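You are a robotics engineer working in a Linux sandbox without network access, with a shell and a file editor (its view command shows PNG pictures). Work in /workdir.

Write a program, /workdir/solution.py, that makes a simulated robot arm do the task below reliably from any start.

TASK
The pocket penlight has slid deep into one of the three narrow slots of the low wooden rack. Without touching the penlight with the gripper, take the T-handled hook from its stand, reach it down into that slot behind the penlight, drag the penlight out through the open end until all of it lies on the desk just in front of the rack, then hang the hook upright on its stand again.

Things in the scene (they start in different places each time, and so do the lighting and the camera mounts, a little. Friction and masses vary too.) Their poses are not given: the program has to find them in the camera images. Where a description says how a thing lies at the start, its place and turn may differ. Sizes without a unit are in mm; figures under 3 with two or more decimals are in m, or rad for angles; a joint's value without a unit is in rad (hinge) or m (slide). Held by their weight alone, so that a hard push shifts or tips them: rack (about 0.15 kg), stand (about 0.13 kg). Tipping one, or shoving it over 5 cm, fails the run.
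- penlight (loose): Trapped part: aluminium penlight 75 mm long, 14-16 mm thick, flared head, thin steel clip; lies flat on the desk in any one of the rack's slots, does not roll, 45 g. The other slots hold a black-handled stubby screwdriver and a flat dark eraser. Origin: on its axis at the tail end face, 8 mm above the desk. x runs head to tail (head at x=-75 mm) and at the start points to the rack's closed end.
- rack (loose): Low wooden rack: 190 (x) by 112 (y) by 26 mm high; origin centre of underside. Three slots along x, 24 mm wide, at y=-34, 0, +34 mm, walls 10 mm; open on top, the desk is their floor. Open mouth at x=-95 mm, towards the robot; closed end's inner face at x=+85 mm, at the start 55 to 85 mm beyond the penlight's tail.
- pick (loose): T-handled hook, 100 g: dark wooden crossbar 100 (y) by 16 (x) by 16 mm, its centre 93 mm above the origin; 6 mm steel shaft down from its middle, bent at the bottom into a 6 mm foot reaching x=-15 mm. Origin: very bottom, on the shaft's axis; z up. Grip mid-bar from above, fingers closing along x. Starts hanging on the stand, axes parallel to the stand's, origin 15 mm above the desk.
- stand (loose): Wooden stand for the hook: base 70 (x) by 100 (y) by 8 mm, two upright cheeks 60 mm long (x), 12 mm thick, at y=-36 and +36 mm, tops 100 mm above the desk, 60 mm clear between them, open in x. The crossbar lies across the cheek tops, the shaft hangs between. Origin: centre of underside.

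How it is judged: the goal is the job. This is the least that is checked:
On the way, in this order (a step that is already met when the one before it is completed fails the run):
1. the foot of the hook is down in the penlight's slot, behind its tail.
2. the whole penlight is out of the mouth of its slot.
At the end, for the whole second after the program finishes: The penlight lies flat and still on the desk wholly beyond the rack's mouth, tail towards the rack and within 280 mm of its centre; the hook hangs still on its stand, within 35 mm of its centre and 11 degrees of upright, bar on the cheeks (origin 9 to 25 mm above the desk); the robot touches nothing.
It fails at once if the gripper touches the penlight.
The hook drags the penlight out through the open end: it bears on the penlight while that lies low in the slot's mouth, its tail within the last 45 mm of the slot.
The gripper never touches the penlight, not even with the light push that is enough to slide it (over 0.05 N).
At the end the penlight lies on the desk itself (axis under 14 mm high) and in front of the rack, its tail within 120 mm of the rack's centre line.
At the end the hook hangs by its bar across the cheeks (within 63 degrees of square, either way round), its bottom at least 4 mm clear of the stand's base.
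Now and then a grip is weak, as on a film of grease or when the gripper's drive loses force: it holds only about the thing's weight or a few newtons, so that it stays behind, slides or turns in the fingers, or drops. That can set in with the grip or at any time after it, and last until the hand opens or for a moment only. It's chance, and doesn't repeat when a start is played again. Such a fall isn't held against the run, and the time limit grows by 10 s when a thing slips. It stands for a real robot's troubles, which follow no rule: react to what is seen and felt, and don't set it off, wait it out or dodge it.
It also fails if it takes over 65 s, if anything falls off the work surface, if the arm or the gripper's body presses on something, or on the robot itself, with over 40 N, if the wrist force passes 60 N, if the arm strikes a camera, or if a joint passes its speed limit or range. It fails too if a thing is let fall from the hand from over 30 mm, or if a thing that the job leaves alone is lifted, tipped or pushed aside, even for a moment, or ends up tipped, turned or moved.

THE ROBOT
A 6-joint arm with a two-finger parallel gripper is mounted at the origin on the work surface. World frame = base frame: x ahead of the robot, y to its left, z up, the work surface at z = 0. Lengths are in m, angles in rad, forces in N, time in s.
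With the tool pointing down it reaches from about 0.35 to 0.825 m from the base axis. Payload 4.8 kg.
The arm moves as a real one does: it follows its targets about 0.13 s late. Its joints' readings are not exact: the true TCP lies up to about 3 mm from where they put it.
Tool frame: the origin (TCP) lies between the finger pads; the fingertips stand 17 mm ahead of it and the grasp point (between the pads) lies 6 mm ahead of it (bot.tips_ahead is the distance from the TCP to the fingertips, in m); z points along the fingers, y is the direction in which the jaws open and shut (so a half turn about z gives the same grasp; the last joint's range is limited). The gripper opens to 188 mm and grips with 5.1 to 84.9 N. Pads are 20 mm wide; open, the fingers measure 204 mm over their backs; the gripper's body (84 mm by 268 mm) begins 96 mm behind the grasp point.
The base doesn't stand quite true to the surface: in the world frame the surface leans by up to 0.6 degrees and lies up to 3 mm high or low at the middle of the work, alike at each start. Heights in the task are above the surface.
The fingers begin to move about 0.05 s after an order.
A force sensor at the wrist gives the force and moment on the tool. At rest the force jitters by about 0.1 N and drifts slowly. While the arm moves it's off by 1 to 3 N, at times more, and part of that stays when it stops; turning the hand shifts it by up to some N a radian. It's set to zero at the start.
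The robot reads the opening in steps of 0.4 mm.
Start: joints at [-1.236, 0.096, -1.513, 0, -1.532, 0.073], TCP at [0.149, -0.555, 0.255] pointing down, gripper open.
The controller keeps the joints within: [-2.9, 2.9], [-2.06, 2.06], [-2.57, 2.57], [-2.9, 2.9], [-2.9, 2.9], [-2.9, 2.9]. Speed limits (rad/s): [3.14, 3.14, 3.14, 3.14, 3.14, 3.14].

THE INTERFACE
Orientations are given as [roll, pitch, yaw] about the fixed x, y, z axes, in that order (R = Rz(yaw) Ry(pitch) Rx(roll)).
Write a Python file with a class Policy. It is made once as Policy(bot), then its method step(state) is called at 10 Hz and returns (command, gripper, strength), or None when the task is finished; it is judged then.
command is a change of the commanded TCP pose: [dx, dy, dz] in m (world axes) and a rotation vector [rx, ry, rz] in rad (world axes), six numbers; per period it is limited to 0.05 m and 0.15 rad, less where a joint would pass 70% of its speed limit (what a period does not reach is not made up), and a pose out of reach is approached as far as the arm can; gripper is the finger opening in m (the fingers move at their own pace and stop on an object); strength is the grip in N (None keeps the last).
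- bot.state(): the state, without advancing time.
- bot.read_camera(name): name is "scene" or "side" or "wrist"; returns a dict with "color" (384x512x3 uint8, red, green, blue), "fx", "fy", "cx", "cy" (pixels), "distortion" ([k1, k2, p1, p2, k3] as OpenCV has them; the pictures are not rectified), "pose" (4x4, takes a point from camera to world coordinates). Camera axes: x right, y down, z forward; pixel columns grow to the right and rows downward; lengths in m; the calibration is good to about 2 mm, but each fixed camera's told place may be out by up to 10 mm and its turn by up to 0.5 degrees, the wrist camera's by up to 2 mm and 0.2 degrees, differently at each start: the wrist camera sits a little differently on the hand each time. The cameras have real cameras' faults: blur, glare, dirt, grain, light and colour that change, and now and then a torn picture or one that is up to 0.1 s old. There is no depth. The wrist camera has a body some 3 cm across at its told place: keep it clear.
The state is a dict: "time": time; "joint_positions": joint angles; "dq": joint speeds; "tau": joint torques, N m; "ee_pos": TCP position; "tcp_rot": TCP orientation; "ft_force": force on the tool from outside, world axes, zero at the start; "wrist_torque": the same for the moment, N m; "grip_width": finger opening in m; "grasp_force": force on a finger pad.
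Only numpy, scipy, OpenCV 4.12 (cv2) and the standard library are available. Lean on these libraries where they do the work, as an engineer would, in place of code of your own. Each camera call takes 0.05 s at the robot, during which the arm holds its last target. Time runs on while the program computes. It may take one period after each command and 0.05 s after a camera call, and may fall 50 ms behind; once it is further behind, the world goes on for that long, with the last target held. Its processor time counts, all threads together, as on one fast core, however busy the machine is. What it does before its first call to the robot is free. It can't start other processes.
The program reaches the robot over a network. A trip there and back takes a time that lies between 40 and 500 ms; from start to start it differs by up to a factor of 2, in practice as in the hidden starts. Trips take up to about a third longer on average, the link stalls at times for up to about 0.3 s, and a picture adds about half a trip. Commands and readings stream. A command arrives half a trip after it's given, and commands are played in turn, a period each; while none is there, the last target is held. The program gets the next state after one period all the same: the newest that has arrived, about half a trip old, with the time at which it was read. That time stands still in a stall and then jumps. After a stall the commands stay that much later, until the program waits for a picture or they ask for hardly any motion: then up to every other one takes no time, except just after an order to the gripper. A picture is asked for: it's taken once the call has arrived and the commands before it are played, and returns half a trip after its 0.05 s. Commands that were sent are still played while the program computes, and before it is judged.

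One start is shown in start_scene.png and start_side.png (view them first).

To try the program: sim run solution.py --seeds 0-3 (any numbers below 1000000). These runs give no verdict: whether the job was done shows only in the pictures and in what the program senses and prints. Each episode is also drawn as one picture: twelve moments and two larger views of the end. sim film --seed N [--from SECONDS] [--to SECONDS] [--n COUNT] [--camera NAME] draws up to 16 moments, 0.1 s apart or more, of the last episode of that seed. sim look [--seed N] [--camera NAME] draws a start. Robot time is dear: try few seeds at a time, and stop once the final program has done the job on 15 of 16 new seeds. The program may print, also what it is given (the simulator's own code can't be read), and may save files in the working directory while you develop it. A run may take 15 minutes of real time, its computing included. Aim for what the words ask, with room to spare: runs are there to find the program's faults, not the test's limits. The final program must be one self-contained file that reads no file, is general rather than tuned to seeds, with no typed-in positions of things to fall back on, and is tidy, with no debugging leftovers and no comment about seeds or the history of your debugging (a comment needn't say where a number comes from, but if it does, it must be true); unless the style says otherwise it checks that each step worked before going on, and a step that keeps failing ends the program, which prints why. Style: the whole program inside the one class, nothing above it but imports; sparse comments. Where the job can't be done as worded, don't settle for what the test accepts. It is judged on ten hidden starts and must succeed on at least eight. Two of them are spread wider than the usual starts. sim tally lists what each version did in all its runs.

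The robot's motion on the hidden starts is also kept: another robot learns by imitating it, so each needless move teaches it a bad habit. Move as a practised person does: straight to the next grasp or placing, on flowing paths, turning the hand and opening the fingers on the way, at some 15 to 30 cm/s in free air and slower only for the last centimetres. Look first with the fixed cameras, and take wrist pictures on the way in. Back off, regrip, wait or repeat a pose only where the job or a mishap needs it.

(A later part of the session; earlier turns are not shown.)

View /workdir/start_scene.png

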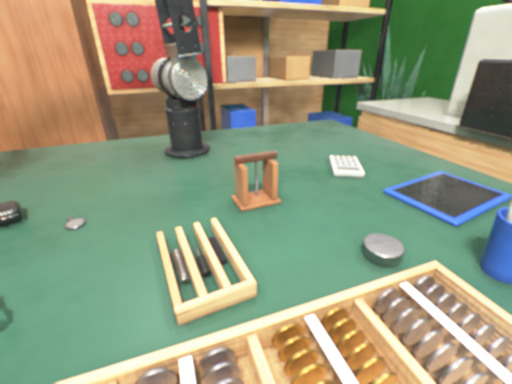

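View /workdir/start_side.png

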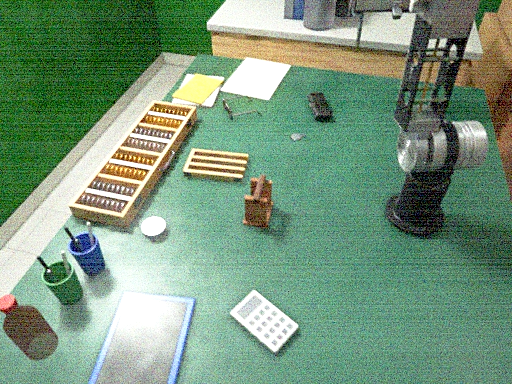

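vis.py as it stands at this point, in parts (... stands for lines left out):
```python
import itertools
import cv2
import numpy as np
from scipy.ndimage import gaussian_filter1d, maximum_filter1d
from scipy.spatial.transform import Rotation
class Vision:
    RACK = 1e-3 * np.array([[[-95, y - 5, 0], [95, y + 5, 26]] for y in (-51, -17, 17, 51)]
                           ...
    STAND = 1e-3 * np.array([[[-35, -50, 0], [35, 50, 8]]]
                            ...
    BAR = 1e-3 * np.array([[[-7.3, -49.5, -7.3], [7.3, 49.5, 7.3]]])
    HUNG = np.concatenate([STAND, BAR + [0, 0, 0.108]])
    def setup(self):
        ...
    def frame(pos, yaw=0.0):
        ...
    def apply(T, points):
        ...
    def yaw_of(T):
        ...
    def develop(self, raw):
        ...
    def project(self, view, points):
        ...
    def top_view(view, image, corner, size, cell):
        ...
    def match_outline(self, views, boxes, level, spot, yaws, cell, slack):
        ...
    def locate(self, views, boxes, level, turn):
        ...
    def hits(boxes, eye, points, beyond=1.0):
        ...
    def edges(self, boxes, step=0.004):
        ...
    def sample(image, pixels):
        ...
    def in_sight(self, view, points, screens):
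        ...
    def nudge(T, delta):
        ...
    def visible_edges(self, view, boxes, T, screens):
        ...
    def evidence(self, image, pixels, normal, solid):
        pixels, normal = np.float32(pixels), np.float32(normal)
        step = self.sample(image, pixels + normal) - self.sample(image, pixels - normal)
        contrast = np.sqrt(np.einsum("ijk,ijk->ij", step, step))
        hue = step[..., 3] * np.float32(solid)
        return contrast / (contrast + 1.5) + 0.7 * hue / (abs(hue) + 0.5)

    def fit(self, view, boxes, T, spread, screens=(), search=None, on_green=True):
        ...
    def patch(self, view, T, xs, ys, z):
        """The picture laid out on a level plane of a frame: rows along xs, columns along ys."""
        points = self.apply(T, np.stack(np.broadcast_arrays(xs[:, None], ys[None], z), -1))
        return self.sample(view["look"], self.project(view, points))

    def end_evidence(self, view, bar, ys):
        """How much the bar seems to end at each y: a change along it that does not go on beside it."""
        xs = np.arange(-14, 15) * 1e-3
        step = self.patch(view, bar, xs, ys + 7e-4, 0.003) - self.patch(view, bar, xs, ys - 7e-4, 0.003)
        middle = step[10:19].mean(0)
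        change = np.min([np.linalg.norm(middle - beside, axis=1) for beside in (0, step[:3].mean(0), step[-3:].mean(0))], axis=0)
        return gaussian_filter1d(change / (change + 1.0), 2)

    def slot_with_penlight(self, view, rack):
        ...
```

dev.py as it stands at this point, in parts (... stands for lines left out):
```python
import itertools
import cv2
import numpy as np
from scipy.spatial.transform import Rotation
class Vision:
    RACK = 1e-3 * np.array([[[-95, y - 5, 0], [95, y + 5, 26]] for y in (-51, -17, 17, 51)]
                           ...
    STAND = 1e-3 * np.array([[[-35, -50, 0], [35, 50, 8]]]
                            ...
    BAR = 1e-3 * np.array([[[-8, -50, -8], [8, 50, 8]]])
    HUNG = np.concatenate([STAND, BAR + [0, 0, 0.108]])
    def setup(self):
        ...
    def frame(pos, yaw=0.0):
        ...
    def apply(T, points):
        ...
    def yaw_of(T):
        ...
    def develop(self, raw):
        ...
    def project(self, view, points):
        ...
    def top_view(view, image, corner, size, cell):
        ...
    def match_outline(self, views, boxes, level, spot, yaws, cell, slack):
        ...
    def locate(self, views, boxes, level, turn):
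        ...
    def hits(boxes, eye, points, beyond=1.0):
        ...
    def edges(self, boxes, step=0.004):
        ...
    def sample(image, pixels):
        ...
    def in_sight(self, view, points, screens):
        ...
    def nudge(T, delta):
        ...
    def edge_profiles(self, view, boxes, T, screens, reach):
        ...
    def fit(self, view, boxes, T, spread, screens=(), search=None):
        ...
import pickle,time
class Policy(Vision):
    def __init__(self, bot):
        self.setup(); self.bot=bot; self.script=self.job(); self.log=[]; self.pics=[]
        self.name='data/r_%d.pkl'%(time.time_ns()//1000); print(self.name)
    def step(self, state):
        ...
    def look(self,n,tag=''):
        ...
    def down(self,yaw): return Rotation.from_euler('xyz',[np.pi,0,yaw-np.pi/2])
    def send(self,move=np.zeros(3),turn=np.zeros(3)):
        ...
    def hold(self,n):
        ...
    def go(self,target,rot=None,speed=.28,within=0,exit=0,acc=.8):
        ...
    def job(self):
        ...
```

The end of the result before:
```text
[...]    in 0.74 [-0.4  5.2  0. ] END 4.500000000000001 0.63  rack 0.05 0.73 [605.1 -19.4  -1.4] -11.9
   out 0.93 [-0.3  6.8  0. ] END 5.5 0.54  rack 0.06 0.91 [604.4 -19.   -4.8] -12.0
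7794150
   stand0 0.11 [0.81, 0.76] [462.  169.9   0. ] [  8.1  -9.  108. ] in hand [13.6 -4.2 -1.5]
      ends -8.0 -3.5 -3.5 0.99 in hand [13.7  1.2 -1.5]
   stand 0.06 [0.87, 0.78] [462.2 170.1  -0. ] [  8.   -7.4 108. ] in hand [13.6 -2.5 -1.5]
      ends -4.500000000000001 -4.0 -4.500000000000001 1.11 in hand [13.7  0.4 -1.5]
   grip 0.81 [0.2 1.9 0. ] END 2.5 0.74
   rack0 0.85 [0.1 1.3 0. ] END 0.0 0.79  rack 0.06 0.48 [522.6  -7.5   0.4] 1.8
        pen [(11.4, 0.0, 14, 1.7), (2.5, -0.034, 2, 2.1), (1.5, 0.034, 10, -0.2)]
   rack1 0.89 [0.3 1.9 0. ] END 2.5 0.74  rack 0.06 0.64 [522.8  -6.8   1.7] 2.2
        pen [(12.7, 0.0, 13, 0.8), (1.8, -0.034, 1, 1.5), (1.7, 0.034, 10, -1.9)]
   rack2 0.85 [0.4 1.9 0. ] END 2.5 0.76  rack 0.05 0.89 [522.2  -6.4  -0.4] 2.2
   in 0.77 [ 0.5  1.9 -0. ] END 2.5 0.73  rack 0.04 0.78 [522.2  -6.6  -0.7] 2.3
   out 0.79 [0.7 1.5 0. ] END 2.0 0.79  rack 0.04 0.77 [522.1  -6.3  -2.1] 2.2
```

```bash
cd /workdir; cat > solution.py <<'E'
import itertools

import cv2
import numpy as np
from scipy.ndimage import gaussian_filter1d, maximum_filter1d
from scipy.spatial.transform import Rotation


class Policy:
    # Shapes are lists of boxes (low corner, high corner). The hook's frame is at the centre of its bar.
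    RACK = 1e-3 * np.array([[[-95, y - 5, 0], [95, y + 5, 26]] for y in (-51, -17, 17, 51)]
                           + [[[85, -56, 0], [95, 56, 26]]])
    STAND = 1e-3 * np.array([[[-35, -50, 0], [35, 50, 8]]]
                            + [[[-30, y - 6, 0], [30, y + 6, 100]] for y in (-36, 36)])
    BAR = 1e-3 * np.array([[[-7.3, -49.5, -7.3], [7.3, 49.5, 7.3]]])  # undersize, for its rounded edges
    PALM = 1e-3 * np.array([[[-44, -136, -170], [44, 136, -88]]])
    BAR_HEIGHT, SHAFT, FOOT = 0.108, 0.093, 0.015
    STAND_AND_BAR = np.concatenate([STAND, BAR + [0, 0, BAR_HEIGHT]])
    MOUTH, CLOSED_END, SLOTS, PEN_LENGTH = -0.095, 0.085, (-0.034, 0.0, 0.034), 0.075

    # The hook's pose in the tool frame.
    MID_GRIP = np.array([[0, -1, 0, 0], [-1, 0, 0, 0], [0, 0, -1, -0.010], [0, 0, 0, 1]])

    UP = np.array([0.0, 0.0, 1.0])
    PERIOD, SPEED, ACCEL, TURN_RATE, STRENGTH = 0.1, 0.28, 0.8, 1.2, 15.0

    class Setback(Exception):
        """A step did not work and has to be tried again."""

    def __init__(self, bot):
        cv2.setNumThreads(1)
        self.bot = bot
        self.wireframes = {id(boxes): self.wireframe(boxes, spacing) for boxes, spacing in
                           ((self.RACK, 0.006), (self.STAND, 0.004), (self.BAR, 0.002))}
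        self.held = None
        self.slot = None
        self.pen_out = False
        self.script = self.job()

    def step(self, state):
        self.state = state
        return next(self.script, None)

    # The job

    def job(self):
        self.target, self.opening = self.hand(), self.state["grip_width"]
        self.mount = np.linalg.inv(self.target) @ self.bot.read_camera("wrist")["pose"]
        for _ in range(5):
            try:
                yield from self.work()
                return
            except self.Setback as setback:
                print(f"{self.state['time']:.1f} s: {setback}")
        print("Giving up: the job keeps failing.")

    def work(self):
        if not hasattr(self, "stand"):
            self.survey()
        if self.held is not None:
            yield from self.hang_hook()
        if not self.pen_out:
            yield from self.take_hook()
            yield from self.reach_into_slot()
            yield from self.drag_penlight()
            yield from self.hang_hook()
        yield from self.find_hung_hook()

    def survey(self):
        views = [self.look("scene"), self.look("side")]
        rack_score, rack = self.locate(views, self.RACK, 0.018, 0.9)
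        stand_score, stand = self.locate(views, self.STAND_AND_BAR, 0.05, 1.5)
        if min(rack_score, stand_score) < 0.5:
            raise self.Setback("the fixed cameras do not show the rack and the stand")
        turned = np.cos(self.yaw(stand) - np.arctan2(stand[1, 3], stand[0, 3])) < 0
        self.rack, self.stand = rack, stand @ self.frame(yaw=np.pi * turned)

    def find_hung_hook(self):
        self.opening = 0.05
        above = self.stand @ self.frame(z=self.BAR_HEIGHT + 0.075) @ np.linalg.inv(self.MID_GRIP)
        yield from self.move(above)
        yield from self.wait(2)
        for _ in range(2):
            view = self.look("wrist")
            seen, stand = self.fit([view], self.STAND, self.stand, [0.01, 0.01, 0.002, 0, 0, 0.1], [0.018, 0.018, 0, 0, 0, 0.2])
            hung = stand @ self.frame(z=self.BAR_HEIGHT)
            sides, bar = self.fit([view], self.BAR, hung, [0.01, 0, 0, 0, 0, 0.05], [0.021, 0, 0, 0, 0, 0.06], on_green=False)
            shifts = np.arange(-0.012, 0.0121, 0.0005)
            ends = self.end_evidence(view, bar, shifts - 0.0497) + maximum_filter1d(self.end_evidence(view, bar, shifts + 0.049), 7)
            self.note("stand", seen, sides, ends.max(), stand[:3, 3] * 1e3, (np.linalg.inv(stand) @ bar)[0, 3] * 1e3, shifts[ends.argmax()] * 1e3)
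            if seen > 0.4 and sides > 0.3 and ends.max() > 0.5:
                self.stand = stand
                return bar @ self.frame(y=shifts[ends.argmax()])
        raise self.Setback("the hook is not seen on its stand")

    def take_hook(self):
        bar = yield from self.find_hung_hook()
        bar[2, 3] = self.BAR_HEIGHT
        yield from self.move(bar @ np.linalg.inv(self.MID_GRIP), speed=0.18)
        yield from self.wait(1)
        yield from self.grip(0.016)
        self.target[2, 3] = self.hand()[2, 3]
        self.held = self.MID_GRIP.copy()
        self.held[[0, 2], 3] = (np.linalg.inv(self.hand()) @ bar)[[0, 2], 3]

    def reach_into_slot(self):
        start = self.target[:3, 3]
        lookout = self.hook_at(self.rack, 0.05, 0.06, 0.07)
        heading = (lookout[:3, 3] - start) * [1, 1, 0]
        clear = start + 0.118 * self.UP
        yield from self.move(lookout, [clear, clear + min(0.5, 0.11 / np.linalg.norm(heading)) * heading])
        yield from self.wait(2)
        for _ in range(3):
            view = self.look("wrist")
            seen, rack = self.fit([view], self.RACK, self.rack, [0.01, 0.01, 0.001, 0, 0, 0.1], [0.018, 0.018, 0, 0, 0, 0.09])
            best, second, _ = self.rank_slots(view, rack)
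            self.note("rack", seen, rack[:3, 3] * 1e3, np.multiply(best, [1, 1e3, 1e3, 1e3]), second[0])
            if seen > 0.35 and (self.slot is not None or best[0] > 1.3 * second[0]):
                break
        else:
            raise self.Setback("the penlight is not seen in the rack")
        self.rack = rack
        self.rack[2, 3] = 0.0
        if self.slot is None:
            self.shine, self.slot, self.tail, axis = best
            self.lane = np.clip(axis, self.slot - 0.0025, self.slot + 0.0025)
        self.check_seat(view)

        entry = (self.tail + self.CLOSED_END + self.FOOT) / 2
        bottom = self.hook_at(self.rack, entry, self.lane, 0.004)
        touched = yield from self.move(bottom, [bottom[:3, 3] + 0.062 * self.UP], speed=0.2, creep=(0.025, 0.07), blend=0.035, feel=True)
        yield from self.wait(1)
        self.note("insert", touched)

    def check_seat(self, view):
        """Update where the bar sits in the fingers."""
        shifts = np.arange(-0.006, 0.0061, 0.0005)
        end = self.end_evidence(view, view["hand"] @ self.held, shifts - 0.0497)
        self.note("seat", self.held[:3, 3] * 1e3, shifts[end.argmax()] * 1e3, end.max())
        if end.max() > 0.4:
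            self.held = self.held @ self.frame(y=0.6 * shifts[end.argmax()])

    def drag_penlight(self):
        inside, beyond = self.MOUTH + 0.035, self.MOUTH - 0.022
        yield from self.move(self.hook_at(self.rack, inside + self.FOOT, self.lane, 0.004), speed=0.13)

        # Pushed from behind, the penlight swings aside unless the foot is steered after its head.
        view = self.look("wrist")
        foot = self.apply(np.linalg.inv(self.rack) @ view["hand"] @ self.held, [-self.FOOT, 0, -self.SHAFT])
        seen, head, slant = self.find_head(view, self.MOUTH - 0.004)
        self.note("steer", seen, foot * 1e3, head * 1e3, np.degrees(slant))
        lane = self.lane
        if seen > 1.0:
            lane += (head[1] - foot[1]) * (inside - beyond) / (foot[0] - head[0])
        lane = np.clip(lane, self.slot - 0.006, self.slot + 0.006)
        yield from self.move(self.hook_at(self.rack, beyond + self.FOOT, lane, 0.004), speed=0.1)
        yield from self.wait(1)

        view = self.look("wrist")
        seen, head, slant = self.find_head(view, beyond - 0.012)
        self.note("out", seen, head * 1e3, np.degrees(slant), (head[0] + self.PEN_LENGTH * np.cos(slant)) * 1e3)
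        self.pen_out = True

    def hang_hook(self):
        start = self.target[:3, 3]
        seat = self.stand @ self.frame() @ np.linalg.inv(self.held)
        seat[2, 3] += self.BAR_HEIGHT - self.stand[2, 3] + 0.0005
        heading = (seat[:3, 3] - start) * [1, 1, 0]
        clear = seat[:3, 3] + 0.118 * self.UP
        rise = start + 0.075 * self.UP + 0.005 * self.rack[:3, 0]
        touched = yield from self.move(seat, [rise, clear - min(0.5, 0.11 / np.linalg.norm(heading)) * heading, clear], creep=(0.025, 0.07), feel=True)
        yield from self.wait(1)
        self.note("hang", touched)
        yield from self.release(0.05)

    # Motion

    def hand(self):
        pose = self.frame(*self.state["ee_pos"])
        pose[:3, :3] = Rotation.from_euler("xyz", self.state["tcp_rot"]).as_matrix()
        return pose

    def hook_at(self, frame, x, y, z):
        """The tool pose that puts the bottom of the held hook's shaft at a point of a frame."""
        return frame @ self.frame(x, y, z + self.SHAFT) @ np.linalg.inv(self.held)

    def command(self, pose):
        if self.held is not None and self.state["grip_width"] < self.gripped - 0.005:
            self.held = None
            raise self.Setback("the hook slipped out of the fingers")
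        turn = Rotation.from_matrix(pose[:3, :3] @ self.target[:3, :3].T).as_rotvec()
        change, self.target = np.r_[pose[:3, 3] - self.target[:3, 3], turn], pose.copy()
        return change, self.opening, self.STRENGTH

    def wait(self, periods):
        for _ in range(periods):
            yield self.command(self.target)

    def move(self, goal, via=(), speed=SPEED, creep=(0.0, SPEED), blend=0.06, feel=False):
        """Flow past the via points to the goal. creep: (last stretch, its speed). feel: stop on touching down, and say so."""
        start = self.target.copy()
        corners = np.array([start[:3, 3], *via, goal[:3, 3]])
        path, t = [corners[:1]], np.linspace(0, 1, 20)[:, None]
        for i in range(1, len(corners) - 1):
            a, b = (leg * min(0.9 if outer else 0.5, blend / (np.linalg.norm(leg) + 1e-9)) for leg, outer in
                    ((corners[i - 1] - corners[i], i == 1), (corners[i + 1] - corners[i], i == len(corners) - 2)))
            path.append(corners[i] + (1 - t) ** 2 * a + t ** 2 * b)
        path = np.concatenate(path + [corners[-1:]])
        along = np.r_[0, np.cumsum(np.linalg.norm(np.diff(path, axis=0), axis=1) + 1e-7)]
        s, ds = np.linspace(0, along[-1], 200, retstep=True)
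        path = np.transpose([np.interp(s, along, axis) for axis in path.T])
        bend = np.linalg.norm(gaussian_filter1d(np.diff(path, 2, axis=0), 2, axis=0), axis=1) / ds ** 2
        turn = Rotation.from_matrix(goal[:3, :3] @ start[:3, :3].T).as_rotvec()
        limit = np.r_[0, np.minimum(speed, np.sqrt(1.5 * self.ACCEL / (bend + 1e-6))), 0]
        limit = np.minimum(limit, np.where(s[-1] - s < creep[0], creep[1], self.TURN_RATE * s[-1] / (1.7 * np.linalg.norm(turn) + 1e-6)))
        pace = np.sqrt(np.min(limit ** 2 + 2 * self.ACCEL * abs(s[:, None] - s), axis=1))
        clock = np.r_[0, np.cumsum(2 * ds / (pace[1:] + pace[:-1]))]
        loads = []
        for now in np.linspace(0, clock[-1], int(np.ceil(clock[-1] / self.PERIOD)) + 1)[1:]:
            loads.append(self.state["ft_force"][2])
            if feel and self.hand()[2, 3] < goal[2, 3] + 0.05 and len(loads) > 3 and loads[-1] > np.median(loads) + 6:
                return True
            pose = self.frame(*[np.interp(now, clock, axis) for axis in path.T])
            share = min(np.interp(now, clock, s) / (0.9 * s[-1]), 1)
            pose[:3, :3] = Rotation.from_rotvec(turn * share ** 2 * (3 - 2 * share)).as_matrix() @ start[:3, :3]
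            yield self.command(pose)
        return False

    def grip(self, width):
        self.opening = 0.0
        for _ in range(12):
            yield self.command(self.target)
            if self.state["grasp_force"] > 0.7 * self.STRENGTH and abs(self.state["grip_width"] - width) < 0.004:
                self.gripped = self.state["grip_width"]
                return
        raise self.Setback("the fingers did not get a firm hold")

    def release(self, opening):
        self.held, self.opening = None, opening
        for _ in range(10):
            yield self.command(self.target)
            if self.state["grip_width"] > self.gripped + 0.003:
                return
        raise self.Setback("the fingers did not open")

    # Geometry

    @staticmethod
    def frame(x=0.0, y=0.0, z=0.0, yaw=0.0):
        c, s = np.cos(yaw), np.sin(yaw)
        return np.array([[c, -s, 0, x], [s, c, 0, y], [0, 0, 1, z], [0, 0, 0, 1.0]])

    @staticmethod
    def yaw(pose):
        return np.arctan2(pose[1, 0], pose[0, 0])

    @staticmethod
    def apply(transform, points):
        return np.einsum("ij,...j->...i", transform[:3, :3], points) + transform[:3, 3]

    @staticmethod
    def nudge(pose, delta):
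        change = np.eye(4)
        change[:3, :3], change[:3, 3] = Rotation.from_rotvec(delta[3:]).as_matrix(), delta[:3]
        return pose @ change

    @staticmethod
    def hits(boxes, eye, points, reach=1.0):
        """Whether the rays from the eye to the points meet a box."""
        inverse = 1 / ((points - eye).T[:, None] + 1e-12)
        low, high = ((boxes[:, k] - eye).T[..., None] * inverse for k in (0, 1))
        near, far = np.minimum(low, high).max(0), np.maximum(low, high).min(0)
        return ((near < far) & (near < reach) & (far > 0)).any(0)

    @staticmethod
    def wireframe(boxes, spacing):
        """Points on the outer edges of a shape, and the edges' directions."""
        points, directions = [], []
        for box, axis in itertools.product(boxes, range(3)):
            u, v, w = np.eye(3)[[axis - 1, axis - 2, axis]]
            count = max(int((box[1, axis] - box[0, axis]) / spacing), 2)
            ticks = np.linspace(*box[:, axis], 2 * count + 1)[1::2]
            for a, b in itertools.product(box, box):
                line = a * u + b * v + np.outer(ticks, w)
                probes = line[:, None, None] + 1e-4 * np.array([u + v, u - v, v - u, -u - v])[:, None]
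                solid = ((probes > boxes[:, 0]) & (probes < boxes[:, 1])).all(3).any(2)
                points.append(line[solid.sum(1) == 1])
                directions.append(np.tile(w, (len(points[-1]), 1)))
        return np.concatenate(points), np.concatenate(directions)

    # Vision

    def look(self, camera):
        raw = self.bot.read_camera(camera)
        K, pose = np.array([[raw["fx"], 0, raw["cx"]], [0, raw["fy"], raw["cy"]], [0, 0, 1]]), np.array(raw["pose"])
        rgb = cv2.GaussianBlur(np.float32(cv2.undistort(raw["color"], K, np.array(raw["distortion"], float))), (0, 0), 0.8)
        r, g, b = cv2.split(rgb)
        wood = (r - 0.75 * g - 0.25 * b) / (r + g + 20)
        view = {"wood": wood, "look": np.dstack([np.sqrt(rgb + 10), 10 * wood]),
                "eye": pose[:3, 3], "P": K @ np.linalg.inv(pose)[:3], "screens": []}
        if camera == "wrist":
            view["hand"] = hand = pose @ np.linalg.inv(self.mount)
            gap = 500 * self.state["grip_width"]
            fingers = 1e-3 * np.array([[[-13, y, -90], [13, y + 18, 19]] for y in (gap + 1, -gap - 19)])
            view["screens"].append((np.concatenate([self.PALM, fingers]), hand))
            if self.held is not None:
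                view["screens"].append((self.BAR + [[-0.002], [0.002]], hand @ self.held))
        return view

    def project(self, view, points):
        image = self.apply(view["P"], points)
        return image[..., :2] / image[..., 2:]

    @staticmethod
    def sample(image, pixels):
        return cv2.remap(image, np.float32(pixels), None, cv2.INTER_LINEAR, borderMode=cv2.BORDER_REPLICATE)

    @staticmethod
    def top_view(view, image, corner, size, cell):
        grid = np.array([[cell, 0, corner[0]], [0, cell, corner[1]], [0, 0, corner[2]], [0, 0, 1]])
        return cv2.warpPerspective(image, view["P"] @ grid, size, flags=cv2.INTER_LINEAR | cv2.WARP_INVERSE_MAP,
                                   borderMode=cv2.BORDER_REPLICATE)

    def patch(self, view, frame, xs, ys, z):
        """The picture laid out on a level plane of a frame: rows along xs, columns along ys."""
        points = self.apply(frame, np.stack(np.broadcast_arrays(xs[:, None], ys, z), -1))
        return self.sample(view["look"], self.project(view, points))

    def match_outline(self, views, boxes, level, spot, yaws, cell, slack):
        """The best (score, place, yaw) of a wooden shape's silhouette near a spot."""
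        vertices = np.array([list(itertools.product(*box.T)) for box in boxes])
        half, slack = int(0.14 / cell), int(slack / cell)
        corner, size = np.r_[spot - cell * (half + slack), level], (2 * (half + slack) + 1,) * 2
        patches = [np.clip(self.top_view(view, view["wood"], corner, size, cell), -0.06, 0.08) for view in views]
        play = np.ones((2 * int(0.008 / cell) + 1,) * 2)
        found = []
        for yaw in yaws:
            world, total = self.apply(self.frame(*spot, yaw=yaw), vertices), 0
            for view, patch in zip(views, patches):
                ray = world - view["eye"]
                flat = view["eye"][:2] + ray[..., :2] * (level - view["eye"][2]) / ray[..., 2:]
                shape = np.zeros((2 * half + 1,) * 2, np.uint8)
                for box in np.int32(16 * ((flat - spot) / cell + half)):
                    cv2.fillConvexPoly(shape, cv2.convexHull(box), 255, cv2.LINE_8, 4)
                score = cv2.matchTemplate(patch, np.float32(shape), cv2.TM_CCOEFF_NORMED)
                total = total + (0.3 * score + 0.7 * cv2.dilate(score, play)) / len(views)
            _, best, _, at = cv2.minMaxLoc(total)
            found.append((best, spot + cell * (np.array(at) - slack), yaw))
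        return max(found, key=lambda match: match[0])

    def locate(self, views, boxes, level, turn):
        """Search the arm's reach for a wooden shape that is turned by up to `turn` from facing the robot."""
        cell, tile, corner = 0.006, 20, np.array([0.12, -0.6, level])
        maps = [cv2.blur(self.top_view(view, view["wood"], corner, (120, 200), cell), (5, 5)) for view in views]
        wood, tiles = np.minimum(np.minimum(*maps), 0.08), []
        for row, col in itertools.product(range(0, 200, tile), range(0, 120, tile)):
            spot = corner[:2] + cell * (np.array([col, row]) + tile / 2)
            if 0.26 < np.hypot(*spot) < 0.8:
                tiles.append((np.percentile(wood[row:row + tile, col:col + tile], 93), spot))
        turns = np.arange(-turn, turn + 0.01, 0.3)
        rough = [self.match_outline(views, boxes, level, spot, np.arctan2(spot[1], spot[0]) + turns, cell, 0.07)
                 for _, spot in sorted(tiles, key=lambda match: -match[0])[:14]]
        fine = [self.match_outline(views, boxes, level, spot, yaw + 0.07 * np.arange(-3, 4), 0.003, 0.03)
                for _, spot, yaw in sorted(rough, key=lambda match: -match[0])[:3]]
        score, spot, yaw = max(fine, key=lambda match: match[0])
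        return score, self.frame(*spot, yaw=yaw)

    def visible_edges(self, view, boxes, pose):
        """Pixels on a shape's visible edges, their normals, which side is solid, and their motion per change of pose."""
        points, along = self.wireframes[id(boxes)]
        world = self.apply(pose, points)
        pixels = self.project(view, world)
        seen = ((pixels > 4) & (pixels < np.array(view["wood"].shape[::-1]) - 5)).all(1)
        for screen, place in [(boxes + [[2e-4], [-2e-4]], pose), *view["screens"]]:
            back = np.linalg.inv(place)
            seen &= ~self.hits(screen, self.apply(back, view["eye"]), self.apply(back, world))
        points, along, pixels = points[seen], along[seen], pixels[seen]
        eye = self.apply(np.linalg.inv(pose), view["eye"])
        across = np.cross(along, points - eye)
        across *= 5e-4 / np.linalg.norm(across, axis=1, keepdims=True)
        solid = 1.0 * self.hits(boxes, eye, points + across, 9) - self.hits(boxes, eye, points - across, 9)
        tangent, side = (self.project(view, self.apply(pose, points + d)) - pixels for d in (5e-4 * along, across))
        normal = tangent[:, ::-1] * [1, -1]
        normal *= np.sign((side * normal).sum(1, keepdims=True)) / (np.linalg.norm(normal, axis=1, keepdims=True) + 1e-12)
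        motion = [self.project(view, self.apply(self.nudge(pose, d), points)) - pixels for d in 1e-4 * np.eye(6)]
        return pixels, normal, solid, np.array(motion) / 1e-4

    def edge_evidence(self, image, pixels, normal, solid):
        pixels, normal = np.float32(pixels), np.float32(normal)
        change = self.sample(image, pixels + normal) - self.sample(image, pixels - normal)
        contrast, hue = np.sqrt(np.einsum("ijk,ijk->ij", change, change)), change[..., 3] * np.float32(solid)
        return contrast / (contrast + 1.5) + 0.7 * hue / (abs(hue) + 0.5)

    def fit(self, views, boxes, pose, spread, search=(0,) * 6, on_green=True):
        """Fit a pose to the pictures' edges; returns the share of edge points found, and the pose.
        For each of the shape's six axes, spread is the uncertainty and search the range that is scanned first."""
        def outlines():
            found = [(view["look"], *self.visible_edges(view, boxes, pose)) for view in views]
            return [outline for outline in found if len(outline[1]) > 10]

        search, pitch = np.array(search, float), np.repeat([0.003, 0.003 / abs(boxes).max()], 3)
        for blur in (1.2, 0.3):
            ticks = [np.linspace(-w, w, 2 * int(np.ceil(w / p - 0.01)) + 1) for w, p in zip(search, pitch)]
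            grid = np.float32(list(itertools.product(*ticks)))
            score = np.zeros(len(grid))
            for image, pixels, normal, solid, motion in outlines():
                moved = cv2.gemm(grid, np.float32(motion.reshape(6, -1)), 1, None, 0).reshape(len(grid), -1, 2)
                score += self.edge_evidence(cv2.GaussianBlur(image, (0, 0), blur), moved + np.float32(pixels), normal, solid * on_green).sum(1)
            pose = self.nudge(pose, grid[score.argmax()])
            search, pitch = np.minimum(search, pitch), pitch / 3

        spread, total = np.array(spread, float), np.zeros(6)
        for reach in (3, 2):
            found = outlines()
            if not found:
                return 0.0, pose
            steps = np.arange(-reach - 1, reach + 2)[:, None, None]
            evidence = np.hstack([self.edge_evidence(image, pixels + steps * normal, normal, solid * on_green)
                                  for image, pixels, normal, solid, _ in found])
            slope = np.vstack([(motion * normal).sum(2).T for _, _, normal, _, motion in found]) * spread
            peak = evidence[1:-1].argmax(0) + 1
            left, mid, right = (evidence[peak + k, np.arange(len(peak))] for k in (-1, 0, 1))
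            strength = np.clip(mid, 0, 1) * (mid >= np.maximum(left, right))
            offset = peak - reach - 1 + np.clip(0.5 * (right - left) / (2 * mid - left - right + 1e-6), -0.5, 0.5)
            weight = strength
            for _ in range(6):
                delta = np.linalg.solve((slope.T * weight) @ slope + 1.7 * np.eye(6), (slope.T * weight) @ offset - 1.7 * total)
                miss = offset - slope @ delta
                weight = strength / (1 + strength * (miss / 0.7) ** 2)
            pose, total = self.nudge(pose, spread * delta), total + delta
        return np.mean((abs(miss) < 1.3) & (strength > 0.25)), pose

    def end_evidence(self, view, bar, ys):
        """How much the bar seems to end at each y: a change along it that does not go on beside it."""
        xs = np.arange(-14, 15) * 1e-3
        change = self.patch(view, bar, xs, ys + 7e-4, 0.003) - self.patch(view, bar, xs, ys - 7e-4, 0.003)
        besides = 0, change[:3].mean(0), change[-3:].mean(0)
        own = np.min([np.linalg.norm(change[10:19].mean(0) - beside, axis=1) for beside in besides], axis=0)
        return gaussian_filter1d(own / (own + 1), 2)

    def rank_slots(self, view, rack):
        """(brightness, slot, tail's x, tail's y) of the longest bright thing in each slot, the brightest first."""
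        xs, found = np.arange(self.MOUTH, self.CLOSED_END, 0.001), []
        for slot in self.SLOTS:
            ys = slot + np.arange(-8, 9) * 1e-3
            red = self.patch(view, rack, xs, ys, 0.01)[..., 0]
            line = red[:, 4:13].mean(1)
            score, tail = max((np.percentile(line[t - 72:t - 3], 25) - np.median(line[t + 4:t + 40])
                               + 0.5 * (line[t - 6:t].mean() - line[t:t + 6].mean()), t) for t in range(85, 135))
            across = np.maximum(red[tail - 30:tail - 3].mean(0) - red[tail + 4:tail + 30].mean(0), 1e-3)
            found.append((score, slot, xs[tail], np.average(ys, weights=across)))
        return sorted(found, reverse=True)

    def find_head(self, view, start):
        """Follow the penlight outwards from x = start in front of its slot: (contrast, its head, its slant)."""
        xs, ys, found = np.arange(0, 0.09, 0.001), np.arange(-0.035, 0.0351, 0.001), []
        for slant in np.arange(-0.7, 0.71, 0.05):
            ray = self.frame(start, self.slot, yaw=np.pi + slant)
            strip = self.patch(view, self.rack @ ray, xs, ys, 0.009)
            body, beside = cv2.blur(strip, (11, 1)), cv2.blur(strip, (3, 1))
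            ridge = np.minimum(*[np.linalg.norm(body[:, 11:-11] - flank, axis=2) for flank in (beside[:, :-22], beside[:, 22:])])
            gain = np.cumsum(ridge - max(0.45 * ridge[6:24].mean(0).max(), 0.5), axis=0)
            end, side = np.unravel_index(gain.argmax(), gain.shape)
            found.append((gain.max(), ridge[:end + 1, side].mean() * (end > 15), self.apply(ray, [xs[end], ys[side + 11], 0]), slant))
        return max(found, key=lambda match: match[0])[1:]

    def note(self, *a):
        pass
E
cat > wrap.py <<'E'


import pickle as _pk, time as _t
_Base = Policy
class _Bot:
    def __init__(s, bot, owner): s.b=bot; s.o=owner; s.tips_ahead=bot.tips_ahead
    def state(s): return s.b.state()
    def read_camera(s, n):
        r=s.b.read_camera(n); s.o.pics.append((n,r,s.b.state(),s.o.where(),None if s.o.held is None else s.o.held.copy())); return r
class Policy(_Base):
    def __init__(s, bot):
        np.set_printoptions(suppress=True,precision=2,linewidth=200)
        s.log=[]; s.pics=[]; s.name='data/r_%d.pkl'%(_t.time_ns()//1000%10**9); print(s.name); s.weak=[]
        super().__init__(_Bot(bot,s))
    def where(s):
        import sys
        f=sys._getframe(); n=[]
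        while f:
            n.append(f.f_code.co_name); f=f.f_back
        return n[3]
    def note(s,*a): print('  %.1f'%s.state['time'],*[round(float(x),2) if np.isscalar(x) and not isinstance(x,(str,bool)) else x for x in a])
    def phase(s):
        g=s.script; n=[]
        while g is not None and hasattr(g,'gi_code'): n.append(g.gi_code.co_name); g=g.gi_yieldfrom
        return '/'.join(n[2:])
    def step(s,st):
        if s.held is not None and st['grasp_force']<0.8*s.STRENGTH: s.weak.append((round(st['time'],1),round(st['grasp_force'],1)))
        try: c=super().step(st)
        except Exception:
            import traceback; traceback.print_exc(); print(traceback.format_exc()); c=None
        s.log.append((st,s.target[:3,3].copy(),s.target[:3,:3].copy(),s.phase()))
        if c is None or st['time']>70:
            if s.weak: print('WEAK',s.weak[:8],len(s.weak))
            _pk.dump((s.log,s.pics,{k:getattr(s,k,None) for k in('rack','stand','slot','mount')}),open(s.name,'wb'))
        return c
E
cat solution.py wrap.py > dev.py; sim run dev.py --seeds 0-7 | tee out.txt
```

```text
seed 0: ran (16.69 s, 0.41 s of it while the program computed)
  peaks (forces smoothed over 0.04 s; joint_speed as a share of its limit): {'wrist_N': 31.95, 'joint_speed': 0.32}
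  printed:
    data/r_812260442.pkl
      4.4 stand 0.73 0.69 0.66 [533.59 244.89  -0.57] 15.33 -10.5
      8.0 rack 0.63 [ 580.96 -152.62    0.36] [  7.53 -34.     2.   -34.84] 4.29
      8.0 seat [ 0.24  0.   -6.42] -0.5 0.45
      9.4 insert True
      10.4 steer 0.0 [-55.5  -33.68   1.28] [-91.83 -58.03   0.  ] 40.11
      11.3 out 2.6 [-163.64   21.23    0.  ] -37.24 -103.94
      14.3 hang False
      15.2 stand 0.78 0.54 0.76 [536.8  247.15  -1.18] -1.8 12.0
seed 1: ran (16.67 s, 0.37 s of it while the program computed)
  peaks (forces smoothed over 0.04 s; joint_speed as a share of its limit): {'wrist_N': 3.69, 'joint_speed': 0.32}
  printed:
    data/r_812261079.pkl
      4.7 stand 0.73 0.46 1.01 [535.45 322.56  -1.04] 16.01 6.0
      8.3 rack 0.63 [592.75 -20.39   0.4 ] [10.12 34.    3.   33.82] 2.39
      8.3 seat [ 0.9   0.   -6.43] -1.0 0.19
      9.5 insert False
      10.5 steer 0.0 [-55.62  34.51   3.08] [-98.91  60.93   0.  ] -31.51
      11.5 out 3.84 [-157.9    89.72    0.  ] -40.11 -100.54
      14.2 hang False
      15.2 stand 0.74 0.5 1.23 [535.38 322.44  -1.2 ] 18.24 6.5
seed 2: ran (17.22 s, 0.38 s of it while the program computed)
  peaks (forces smoothed over 0.04 s; joint_speed as a share of its limit): {'wrist_N': 3.78, 'joint_speed': 0.27}
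  printed:
    data/r_812261593.pkl
      4.6 stand 0.82 0.54 0.26 [565.   274.82  -1.44] 23.55 6.5
      4.6 stand 0.8 0.53 0.33 [564.98 274.84  -1.59] 23.82 -5.5
    4.6 s: the hook is not seen on its stand
      5.3 stand 0.83 0.49 0.47 [564.98 274.83  -1.37] 24.03 -4.0
      5.3 stand 0.81 0.64 1.01 [564.95 274.87  -1.57] -4.8 3.5
      8.6 rack 0.83 [604.92 -18.8   -0.44] [ 5.18 34.   29.   32.95] 2.29
      8.6 seat [ 0.53  0.   -6.46] -4.0 0.39
      9.8 insert False
      10.9 steer 2.77 [-54.66  32.39   2.75] [-131.44   41.27    0.  ] -5.73
      11.9 out 2.26 [-196.48   49.26    0.  ] -8.59 -122.32
      14.2 hang False
      15.2 stand 0.81 0.26 0.5 [565.08 274.88  -2.26] 20.1 -12.0
      15.2 stand 0.79 0.28 0.57 [565.19 274.9   -2.16] 19.94 -12.0
    15.2 s: the hook is not seen on its stand
      15.8 stand 0.81 0.66 0.98 [565.29 275.02  -2.08] -2.63 0.0
seed 3: ran (14.9 s, 0.34 s of it while the program computed)
  peaks (forces smoothed over 0.04 s; joint_speed as a share of its limit): {'wrist_N': 3.62, 'joint_speed': 0.35}
  printed:
    data/r_812263210.pkl
      4.0 stand 0.84 0.64 1.2 [462.08 170.01   0.02] 22.77 -10.5
      6.9 rack 0.69 [522.63  -6.74   0.76] [12.55  0.   14.    0.55] 1.97
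      6.9 seat [ 0.99  0.   -6.53] 4.5 0.72
      8.3 insert False
      9.3 steer 5.95 [-53.75   0.77   3.35] [-133.66  -20.29    0.  ] 11.46
      10.2 out 5.35 [-186.71  -40.69    0.  ] 22.92 -117.63
      12.4 hang False
      13.4 stand 0.85 0.65 1.2 [461.93 169.97   0.19] 0.5 4.0
seed 4: ran (16.73 s, 0.4 s of it while the program computed)
  peaks (forces smoothed over 0.04 s; joint_speed as a share of its limit): {'wrist_N': 27.67, 'joint_speed': 0.38}
  printed:
    data/r_834682655.pkl
      4.6 stand 0.79 0.56 0.79 [490.   305.03   0.22] 25.82 -10.0
      8.3 rack 0.74 [570.89 -75.95  -0.97] [ 9.73 34.   29.   35.42] 2.62
      8.3 seat [-0.11  0.   -6.48] -6.0 0.71
      9.4 insert True
      10.5 steer 0.0 [-55.51  34.78   1.98] [-100.96   12.06    0.  ] 34.38
      11.5 out 2.97 [-167.08   97.45    0.  ] -40.11 -109.71
      14.2 hang False
      15.2 stand 0.79 0.59 0.77 [488.92 305.29   0.29] -11.53 -8.5
seed 5: ran (19.22 s, 0.35 s of it while the program computed)
  peaks (forces smoothed over 0.04 s; joint_speed as a share of its limit): {'wrist_N': 6.12, 'joint_speed': 0.38}
  printed:
    data/r_837540789.pkl
      4.4 stand 0.82 0.56 1.2 [438.77 260.49  -0.3 ] -10.93 6.0
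    6.4 s: the hook slipped out of the fingers
      7.1 stand 0.77 0.59 1.27 [438.59 260.55  -0.86] -14.16 6.0
      10.5 rack 0.62 [495.44 -13.49   0.56] [ 14.3  -34.    16.   -33.89] 4.08
      10.5 seat [  0.91   0.   -10.11] -1.0 0.74
      12.0 insert False
      13.0 steer 6.88 [-53.76 -33.66   3.57] [-131.  -36.    0.] 0.0
      14.0 out 6.43 [-188.9   -59.23    0.  ] 8.59 -114.74
      16.6 hang False
      17.6 stand 0.82 0.68 1.28 [438.84 260.57  -0.27] -3.8 2.0
    WEAK [(6.0, 2.3), (6.1, 2.2), (6.2, 2.2), (6.3, 0.0), (6.4, 0.0)] 5
seed 6: ran (16.17 s, 0.4 s of it while the program computed)
  peaks (forces smoothed over 0.04 s; joint_speed as a share of its limit): {'wrist_N': 6.09, 'joint_speed': 0.32}
  printed:
    data/r_838046055.pkl
      4.4 stand 0.71 0.86 1.01 [364.34 319.14   0.34] -12.46 -2.5
      8.0 rack 0.89 [533.08   6.74   0.89] [ 4.58 34.   26.   33.53] 0.71
      8.0 seat [ 0.7   0.   -6.46] -2.5 0.64
      9.2 insert False
      10.2 steer 6.6 [-53.68  33.14   2.97] [-132.   37.    0.] 0.0
      11.1 out 6.0 [-197.   34.    0.] 0.0 -122.0
      13.6 hang False
      14.6 stand 0.81 0.47 0.91 [364.18 319.28   0.38] 18.69 -10.0
seed 7: ran (17.22 s, 0.37 s of it while the program computed)
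  peaks (forces smoothed over 0.04 s; joint_speed as a share of its limit): {'wrist_N': 3.73, 'joint_speed': 0.3}
  printed:
    data/r_839858954.pkl
      4.7 stand 0.83 0.66 1.23 [453.9  322.11  -0.75] 9.52 -1.0
      8.4 rack 0.75 [578.66 -19.06  -0.24] [6.37 0.   9.   1.12] 0.72
      8.4 seat [ 0.66  0.   -6.51] -1.5 0.78
      9.8 insert False
      10.8 steer 7.1 [-54.7    1.07   2.94] [-129.26   -4.49    0.  ] -2.86
      11.8 out 6.02 [-190.97  -24.08    0.  ] 14.32 -118.3
      14.7 hang False
      15.7 stand 0.79 0.63 0.96 [453.99 322.32  -1.58] -17.74 -10.0
seed 0 drawn, picture: /workdir/pics/film_33_0.png
seed 1 drawn, picture: /workdir/pics/film_33_1.png
seed 2 drawn, picture: /workdir/pics/film_33_2.png
seed 3 drawn, picture: /workdir/pics/film_33_3.png
seed 4 drawn, picture: /workdir/pics/film_33_4.png
seed 5 drawn, picture: /workdir/pics/film_33_5.png
seed 6 drawn, picture: /workdir/pics/film_33_6.png
seed 7 drawn, picture: /workdir/pics/film_33_7.png
8 run
```

```bash
cd /workdir; cat > off.py <<'E'
import glob,pickle,cv2,numpy as np,time,sys,os
from solution import Policy
from scipy.spatial.transform import Rotation
np.set_printoptions(suppress=True,precision=2,linewidth=200)
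class Bot:
    def read_camera(s,n): return s.r
P=Policy(Bot())
def view(pic,meta):
    n,r,st,tag,held=pic; P.bot.r=r; P.state=st; P.held=held; P.mount=meta['mount']; return P.look(n)
def runs(pat=None):
    for f in sorted(glob.glob('data/r_*'),key=os.path.getmtime):
        d=pickle.load(open(f,'rb'))
        if len(d)==3 and (pat is None or any(p in f for p in pat)): yield f,*d
def show(v): return np.uint8(np.clip(v['look'][...,2::-1]**2-10,0,255))
def sheet(ims,n,name='v.png'):
    ims=ims+[ims[0]*0]*(-len(ims)%n); cv2.imwrite(name,np.vstack([np.hstack(ims[i:i+n]) for i in range(0,len(ims),n)]))
E
python3 - <<'E'
s=open('/workdir/solution.py').read()
s=s.replace('''    def end_evidence''','''    def bar_on_stand(self, view, stand):
        """The bar is a strip that differs from both its sides, runs on unchanged over the cheeks, and ends 100 mm apart."""
        xs, ys, found = np.arange(-0.044, 0.0441, 0.001), np.arange(-0.044, 0.0441, 0.001), []
        for yaw in np.arange(-0.12, 0.121, 0.02):
            hung = stand @ self.frame(z=self.BAR_HEIGHT, yaw=yaw)
            strip = self.patch(view, hung, xs, ys, 0.003)
            body, beside = cv2.blur(strip, (1, 11)), cv2.blur(strip, (1, 3))
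            ridge = np.minimum(*[np.linalg.norm(body[10:-10] - flank, axis=2) for flank in (beside[:-20], beside[20:])])
            breaks = np.linalg.norm(body[10:-10, 3:] - body[10:-10, :-3], axis=2)
            grain = np.sqrt(np.maximum(cv2.blur(strip ** 2, (1, 11)) - body ** 2, 0).sum(2))[10:-10]
            score = (ridge / (ridge + 2)).mean(1) - 0.3 * breaks.mean(1) - 0.1 * grain.mean(1)
            found.append((score.max(), hung @ self.frame(xs[10 + score.argmax()])))
        score, bar = max(found, key=lambda match: match[0])
        shifts = np.arange(-0.016, 0.0161, 0.0005)
        ends = self.end_evidence(view, bar, shifts - 0.0497) + maximum_filter1d(self.end_evidence(view, bar, shifts + 0.049), 7)
        return score, ends.max(), bar @ self.frame(y=shifts[ends.argmax()])

    def end_evidence''',1)
open('/workdir/solution.py','w').write(s)
E
cat > t5.py <<'E'
from off import *
ims=[]
for f,log,pics,meta in runs(sys.argv[1:] or None):
    for p in pics:
        if p[3]!='find_hung_hook': continue
        v=view(p,meta); q,S=P.fit([v],P.STAND,meta['stand'],[.01,.01,.002,0,0,.1],[.006,.006,0,0,0,0]); t=time.process_time()
        a,b,B=P.bar_on_stand(v,S); D=np.linalg.inv(S)@B; t=time.process_time()-t
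        im=cv2.resize(show(v),None,fx=2,fy=2,interpolation=cv2.INTER_CUBIC)
        for u in P.visible_edges(v,P.BAR,B)[0][::2]: cv2.circle(im,tuple(np.int32((u+.5)*2)),0,(255,255,0),-1)
        im=im[240:570,420:650].copy(); cv2.putText(im,'%.2f %.2f %.0f %.0f %.0fd'%(a,b,*D[:2,3]*1e3,np.degrees(P.yaw(D))),(2,14),0,.5,(0,0,255)); ims.append(im)
print(t); sheet(ims[-48:],8)
E
python3 t5.py
```

View /workdir/v.png

```text
0.029343556999999798
```

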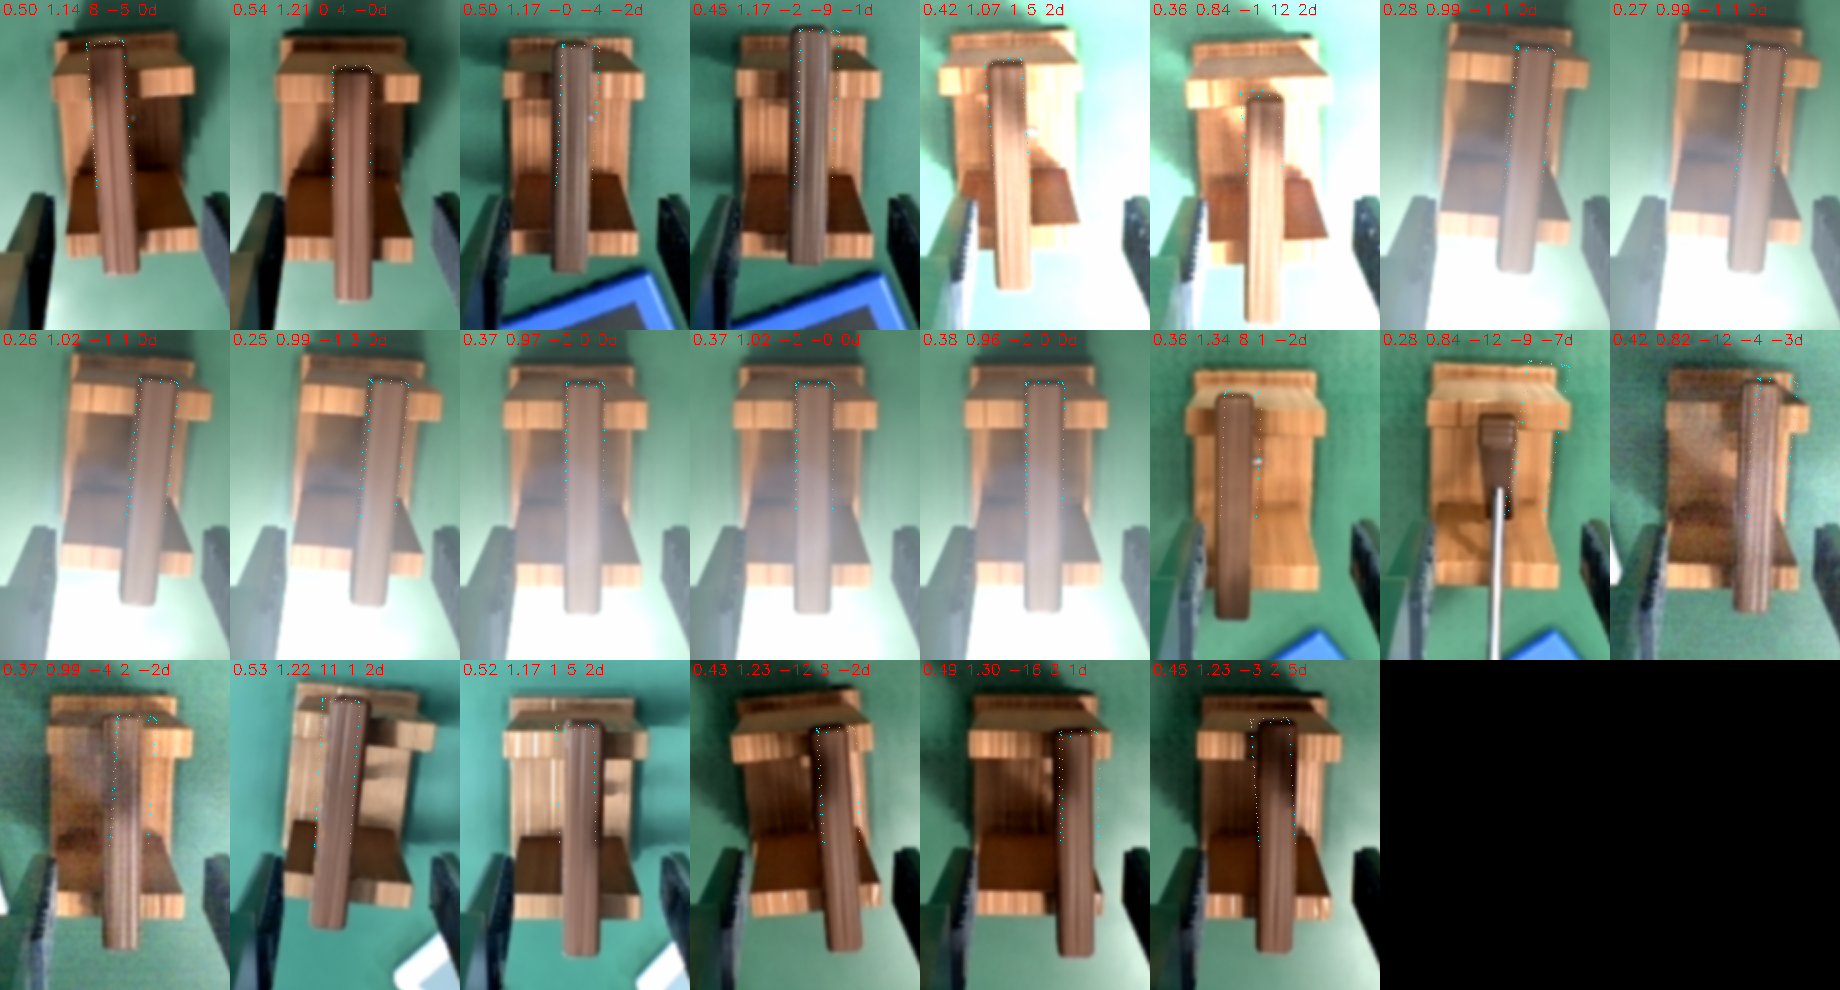

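```bash
cd /workdir; sim film --seed 4 --from 8.4 --to 15.9 --n 16 --camera scene; cat > lg.py <<'E'
from off import *
np.set_printoptions(precision=1)
for f,log,pics,meta in runs([sys.argv[1]]):
    for st,p,r,t in log:
        if float(sys.argv[2])<=st['time']<=float(sys.argv[3]): print(f"{st['time']:.2f} {t[:28]:28s}",p*1e3,(st['ee_pos']-p)*1e3,st['ft_force'],f"{st['grip_width']*1e3:.1f} {st['grasp_force']:.1f}")
E
python3 lg.py 834682655 8.6 10.3; python3 lg.py 837540789 4.4 7.2
```

View /workdir/pics/part_0_4.png

```text
picture: /workdir/pics/part_1_4.png
8.62 reach_into_slot/move         [634.2 -37.7 152.5] [-7.  14.   3.7] [ 0.1  0.3 -1. ] 15.8 14.9
8.72 reach_into_slot/move         [639.8 -47.3 140.9] [-12.7  23.   15.2] [-0.1  0.6 -0.9] 15.8 14.9
8.82 reach_into_slot/move         [641.9 -51.  124.7] [-12.7  25.6  30.5] [-0.3  0.5 -0.6] 15.8 14.9
8.91 reach_into_slot/move         [642.1 -51.2 114.8] [-7.8 18.9 36.7] [0.5 0.8 0.2] 15.8 14.9
9.01 reach_into_slot/move         [642.1 -51.2 107.9] [-3.   7.2 32.9] [ 0.2 -0.4 -1.1] 15.8 14.9
9.11 reach_into_slot/move         [642.1 -51.2 101.1] [ 1.6 -2.5 28.2] [ 0.4 -4.8  0.5] 15.8 14.9
9.21 reach_into_slot/move         [642.1 -51.2  94.3] [ 3.9 -1.6 24. ] [ 0.7  0.2 -1. ] 15.8 14.9
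9.32 reach_into_slot/wait         [642.1 -51.2  94.3] [ 2.4 -1.6 16.5] [ 0.4 -1.9 10.5] 15.8 15.0
9.41 drag_penlight/move           [638.8 -50.5  94.2] [ 6.8 -5.5 15.2] [ 0.5 -3.9 23.2] 15.8 14.8
9.52 drag_penlight/move           [629.1 -48.5  93.8] [17.7 -9.4 12.4] [-0.2 -3.1 26.6] 15.8 15.0
9.61 drag_penlight/move           [617.5 -46.   93.4] [ 29.1 -12.3  11.4] [ 0.  -5.  27.6] 15.8 15.0
9.72 drag_penlight/move           [605.9 -43.6  93. ] [ 36.6 -15.    8. ] [ 0.4 -5.7 26. ] 15.1 14.9
9.81 drag_penlight/move           [594.3 -41.1  92.6] [ 44.1 -17.    8. ] [ 4.1 -5.8 23.7] 15.1 15.0
9.91 drag_penlight/move           [582.7 -38.7  92.2] [ 45.1 -17.4   7.6] [ 2.2 -4.5 22.8] 15.8 15.0
10.01 drag_penlight/move           [571.1 -36.2  91.8] [ 43.7 -17.    6.3] [ 0.5 -3.7 17.9] 17.3 15.0
10.11 drag_penlight/move           [559.4 -33.8  91.4] [ 42.8 -16.4   4.4] [ 1.  -2.5 11.1] 18.0 15.0
10.22 drag_penlight/move           [547.8 -31.3  91. ] [ 37.1 -11.5  -0.6] [-0.1  0.8 -0.9] 18.4 15.2
4.41 take_hook/move               [440.5 261.4 169.6] [-1.9 -1.4  7.1] [0.7 0.9 0.3] 50.0 0.0
4.71 take_hook/move               [439.1 262.6 159.5] [ 1.5 -0.5 16.8] [ 0.3 -0.2  0.1] 50.0 0.0
4.81 take_hook/move               [436.8 264.5 143.7] [ 4.  -2.1 32.2] [ 0.1 -0.2 -0.1] 50.0 0.0
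4.91 take_hook/move               [434.4 266.4 127.3] [ 6.9 -3.7 46.4] [0.1 0.4 1.1] 50.0 0.0
5.00 take_hook/move               [432.2 268.3 111.5] [ 8.3 -4.7 52.3] [-0.3  0.3  0. ] 50.0 0.0
5.10 take_hook/move               [430.7 269.5 101.4] [ 7.1 -4.8 47.6] [0.5 1.6 0.4] 50.0 0.0
5.21 take_hook/move               [430.2 269.9  98. ] [ 4.6 -3.5 34.1] [ 0.5 -0.6  0.7] 50.0 0.0
5.31 take_hook/wait               [430.2 269.9  98. ] [ 2.3 -1.8 19.2] [ 0.7 -0.4 -0.9] 50.0 0.0
5.41 take_hook/grip               [430.2 269.9  98. ] [ 0.6 -0.6  9. ] [ 0.4  0.4 -1.2] 50.0 0.0
5.51 take_hook/grip               [430.2 269.9  98. ] [0.1 0.2 4.7] [ 0.  -0.1 -0.4] 50.0 0.0
5.60 take_hook/grip               [430.2 269.9  98. ] [0.2 0.6 3.8] [ 0.5 -0.1 -0.2] 43.2 0.0
5.71 take_hook/grip               [430.2 269.9  98. ] [0.3 0.8 3.5] [ 1.  -0.7  0.4] 19.8 0.0
5.81 reach_into_slot/move         [430.2 269.9 105.5] [ 0.3  0.9 -4. ] [ 0.2 -0.2  0.6] 15.8 14.9
5.91 reach_into_slot/move         [430.2 269.9 117.5] [  0.3   0.9 -15.9] [-0.  -0.1  0.9] 15.8 15.2
6.00 reach_into_slot/move         [430.2 269.9 137.3] [  0.3   0.9 -35.8] [ 0.3 -0.2  0.2] 15.8 2.3
6.11 reach_into_slot/move         [430.3 269.8 164.2] [  0.2   0.9 -62.2] [ 1.2  0.5 -2.9] 15.8 2.2
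6.21 reach_into_slot/move         [432.7 265.2 191. ] [ -4.5   3.9 -77.7] [ 0.1 -0.5 -1.6] 15.8 2.2
6.31 reach_into_slot/move         [439.2 253.1 209.3] [-10.8  16.  -75.4] [-1.   0.2 -1.9] 11.9 0.0
6.41 take_hook/find_hung_hook/mov [439.2 253.7 206.4] [-10.2  15.9 -47.2] [ 0.3  0.3 -0.4] 1.4 0.0
6.51 take_hook/find_hung_hook/mov [439.1 255.5 197.6] [ -7.1  10.4 -13.4] [1.1 0.  0.3] 0.4 0.0
6.61 take_hook/find_hung_hook/mov [438.9 258.1 184.4] [-2.1  0.  16. ] [0.6 0.3 1.9] 8.6 0.0
6.71 take_hook/find_hung_hook/mov [438.8 259.9 175.6] [ 0.3 -6.6 26.2] [ 1.6 -2.4 -0.6] 30.6 0.0
6.80 take_hook/find_hung_hook/mov [438.8 260.5 172.7] [ 1.1 -3.9 27.6] [-0.1  0.3  1.9] 46.8 0.0
6.90 take_hook/find_hung_hook/wai [438.8 260.5 172.7] [ 1.1 -1.3 17.5] [ 0.5 -0.  -1.3] 49.7 0.0
7.01 take_hook/find_hung_hook/wai [438.8 260.5 172.7] [0.3 0.  7.7] [ 0.4  0.2 -0.8] 50.0 0.0
7.11 take_hook/move               [438.2 261.  169.3] [0.7 0.1 6.2] [-0.1 -0.1 -0.5] 50.0 0.0
```

```text
The path /workdir/pics/part_0_4.png does not exist. Please provide a valid path.
```

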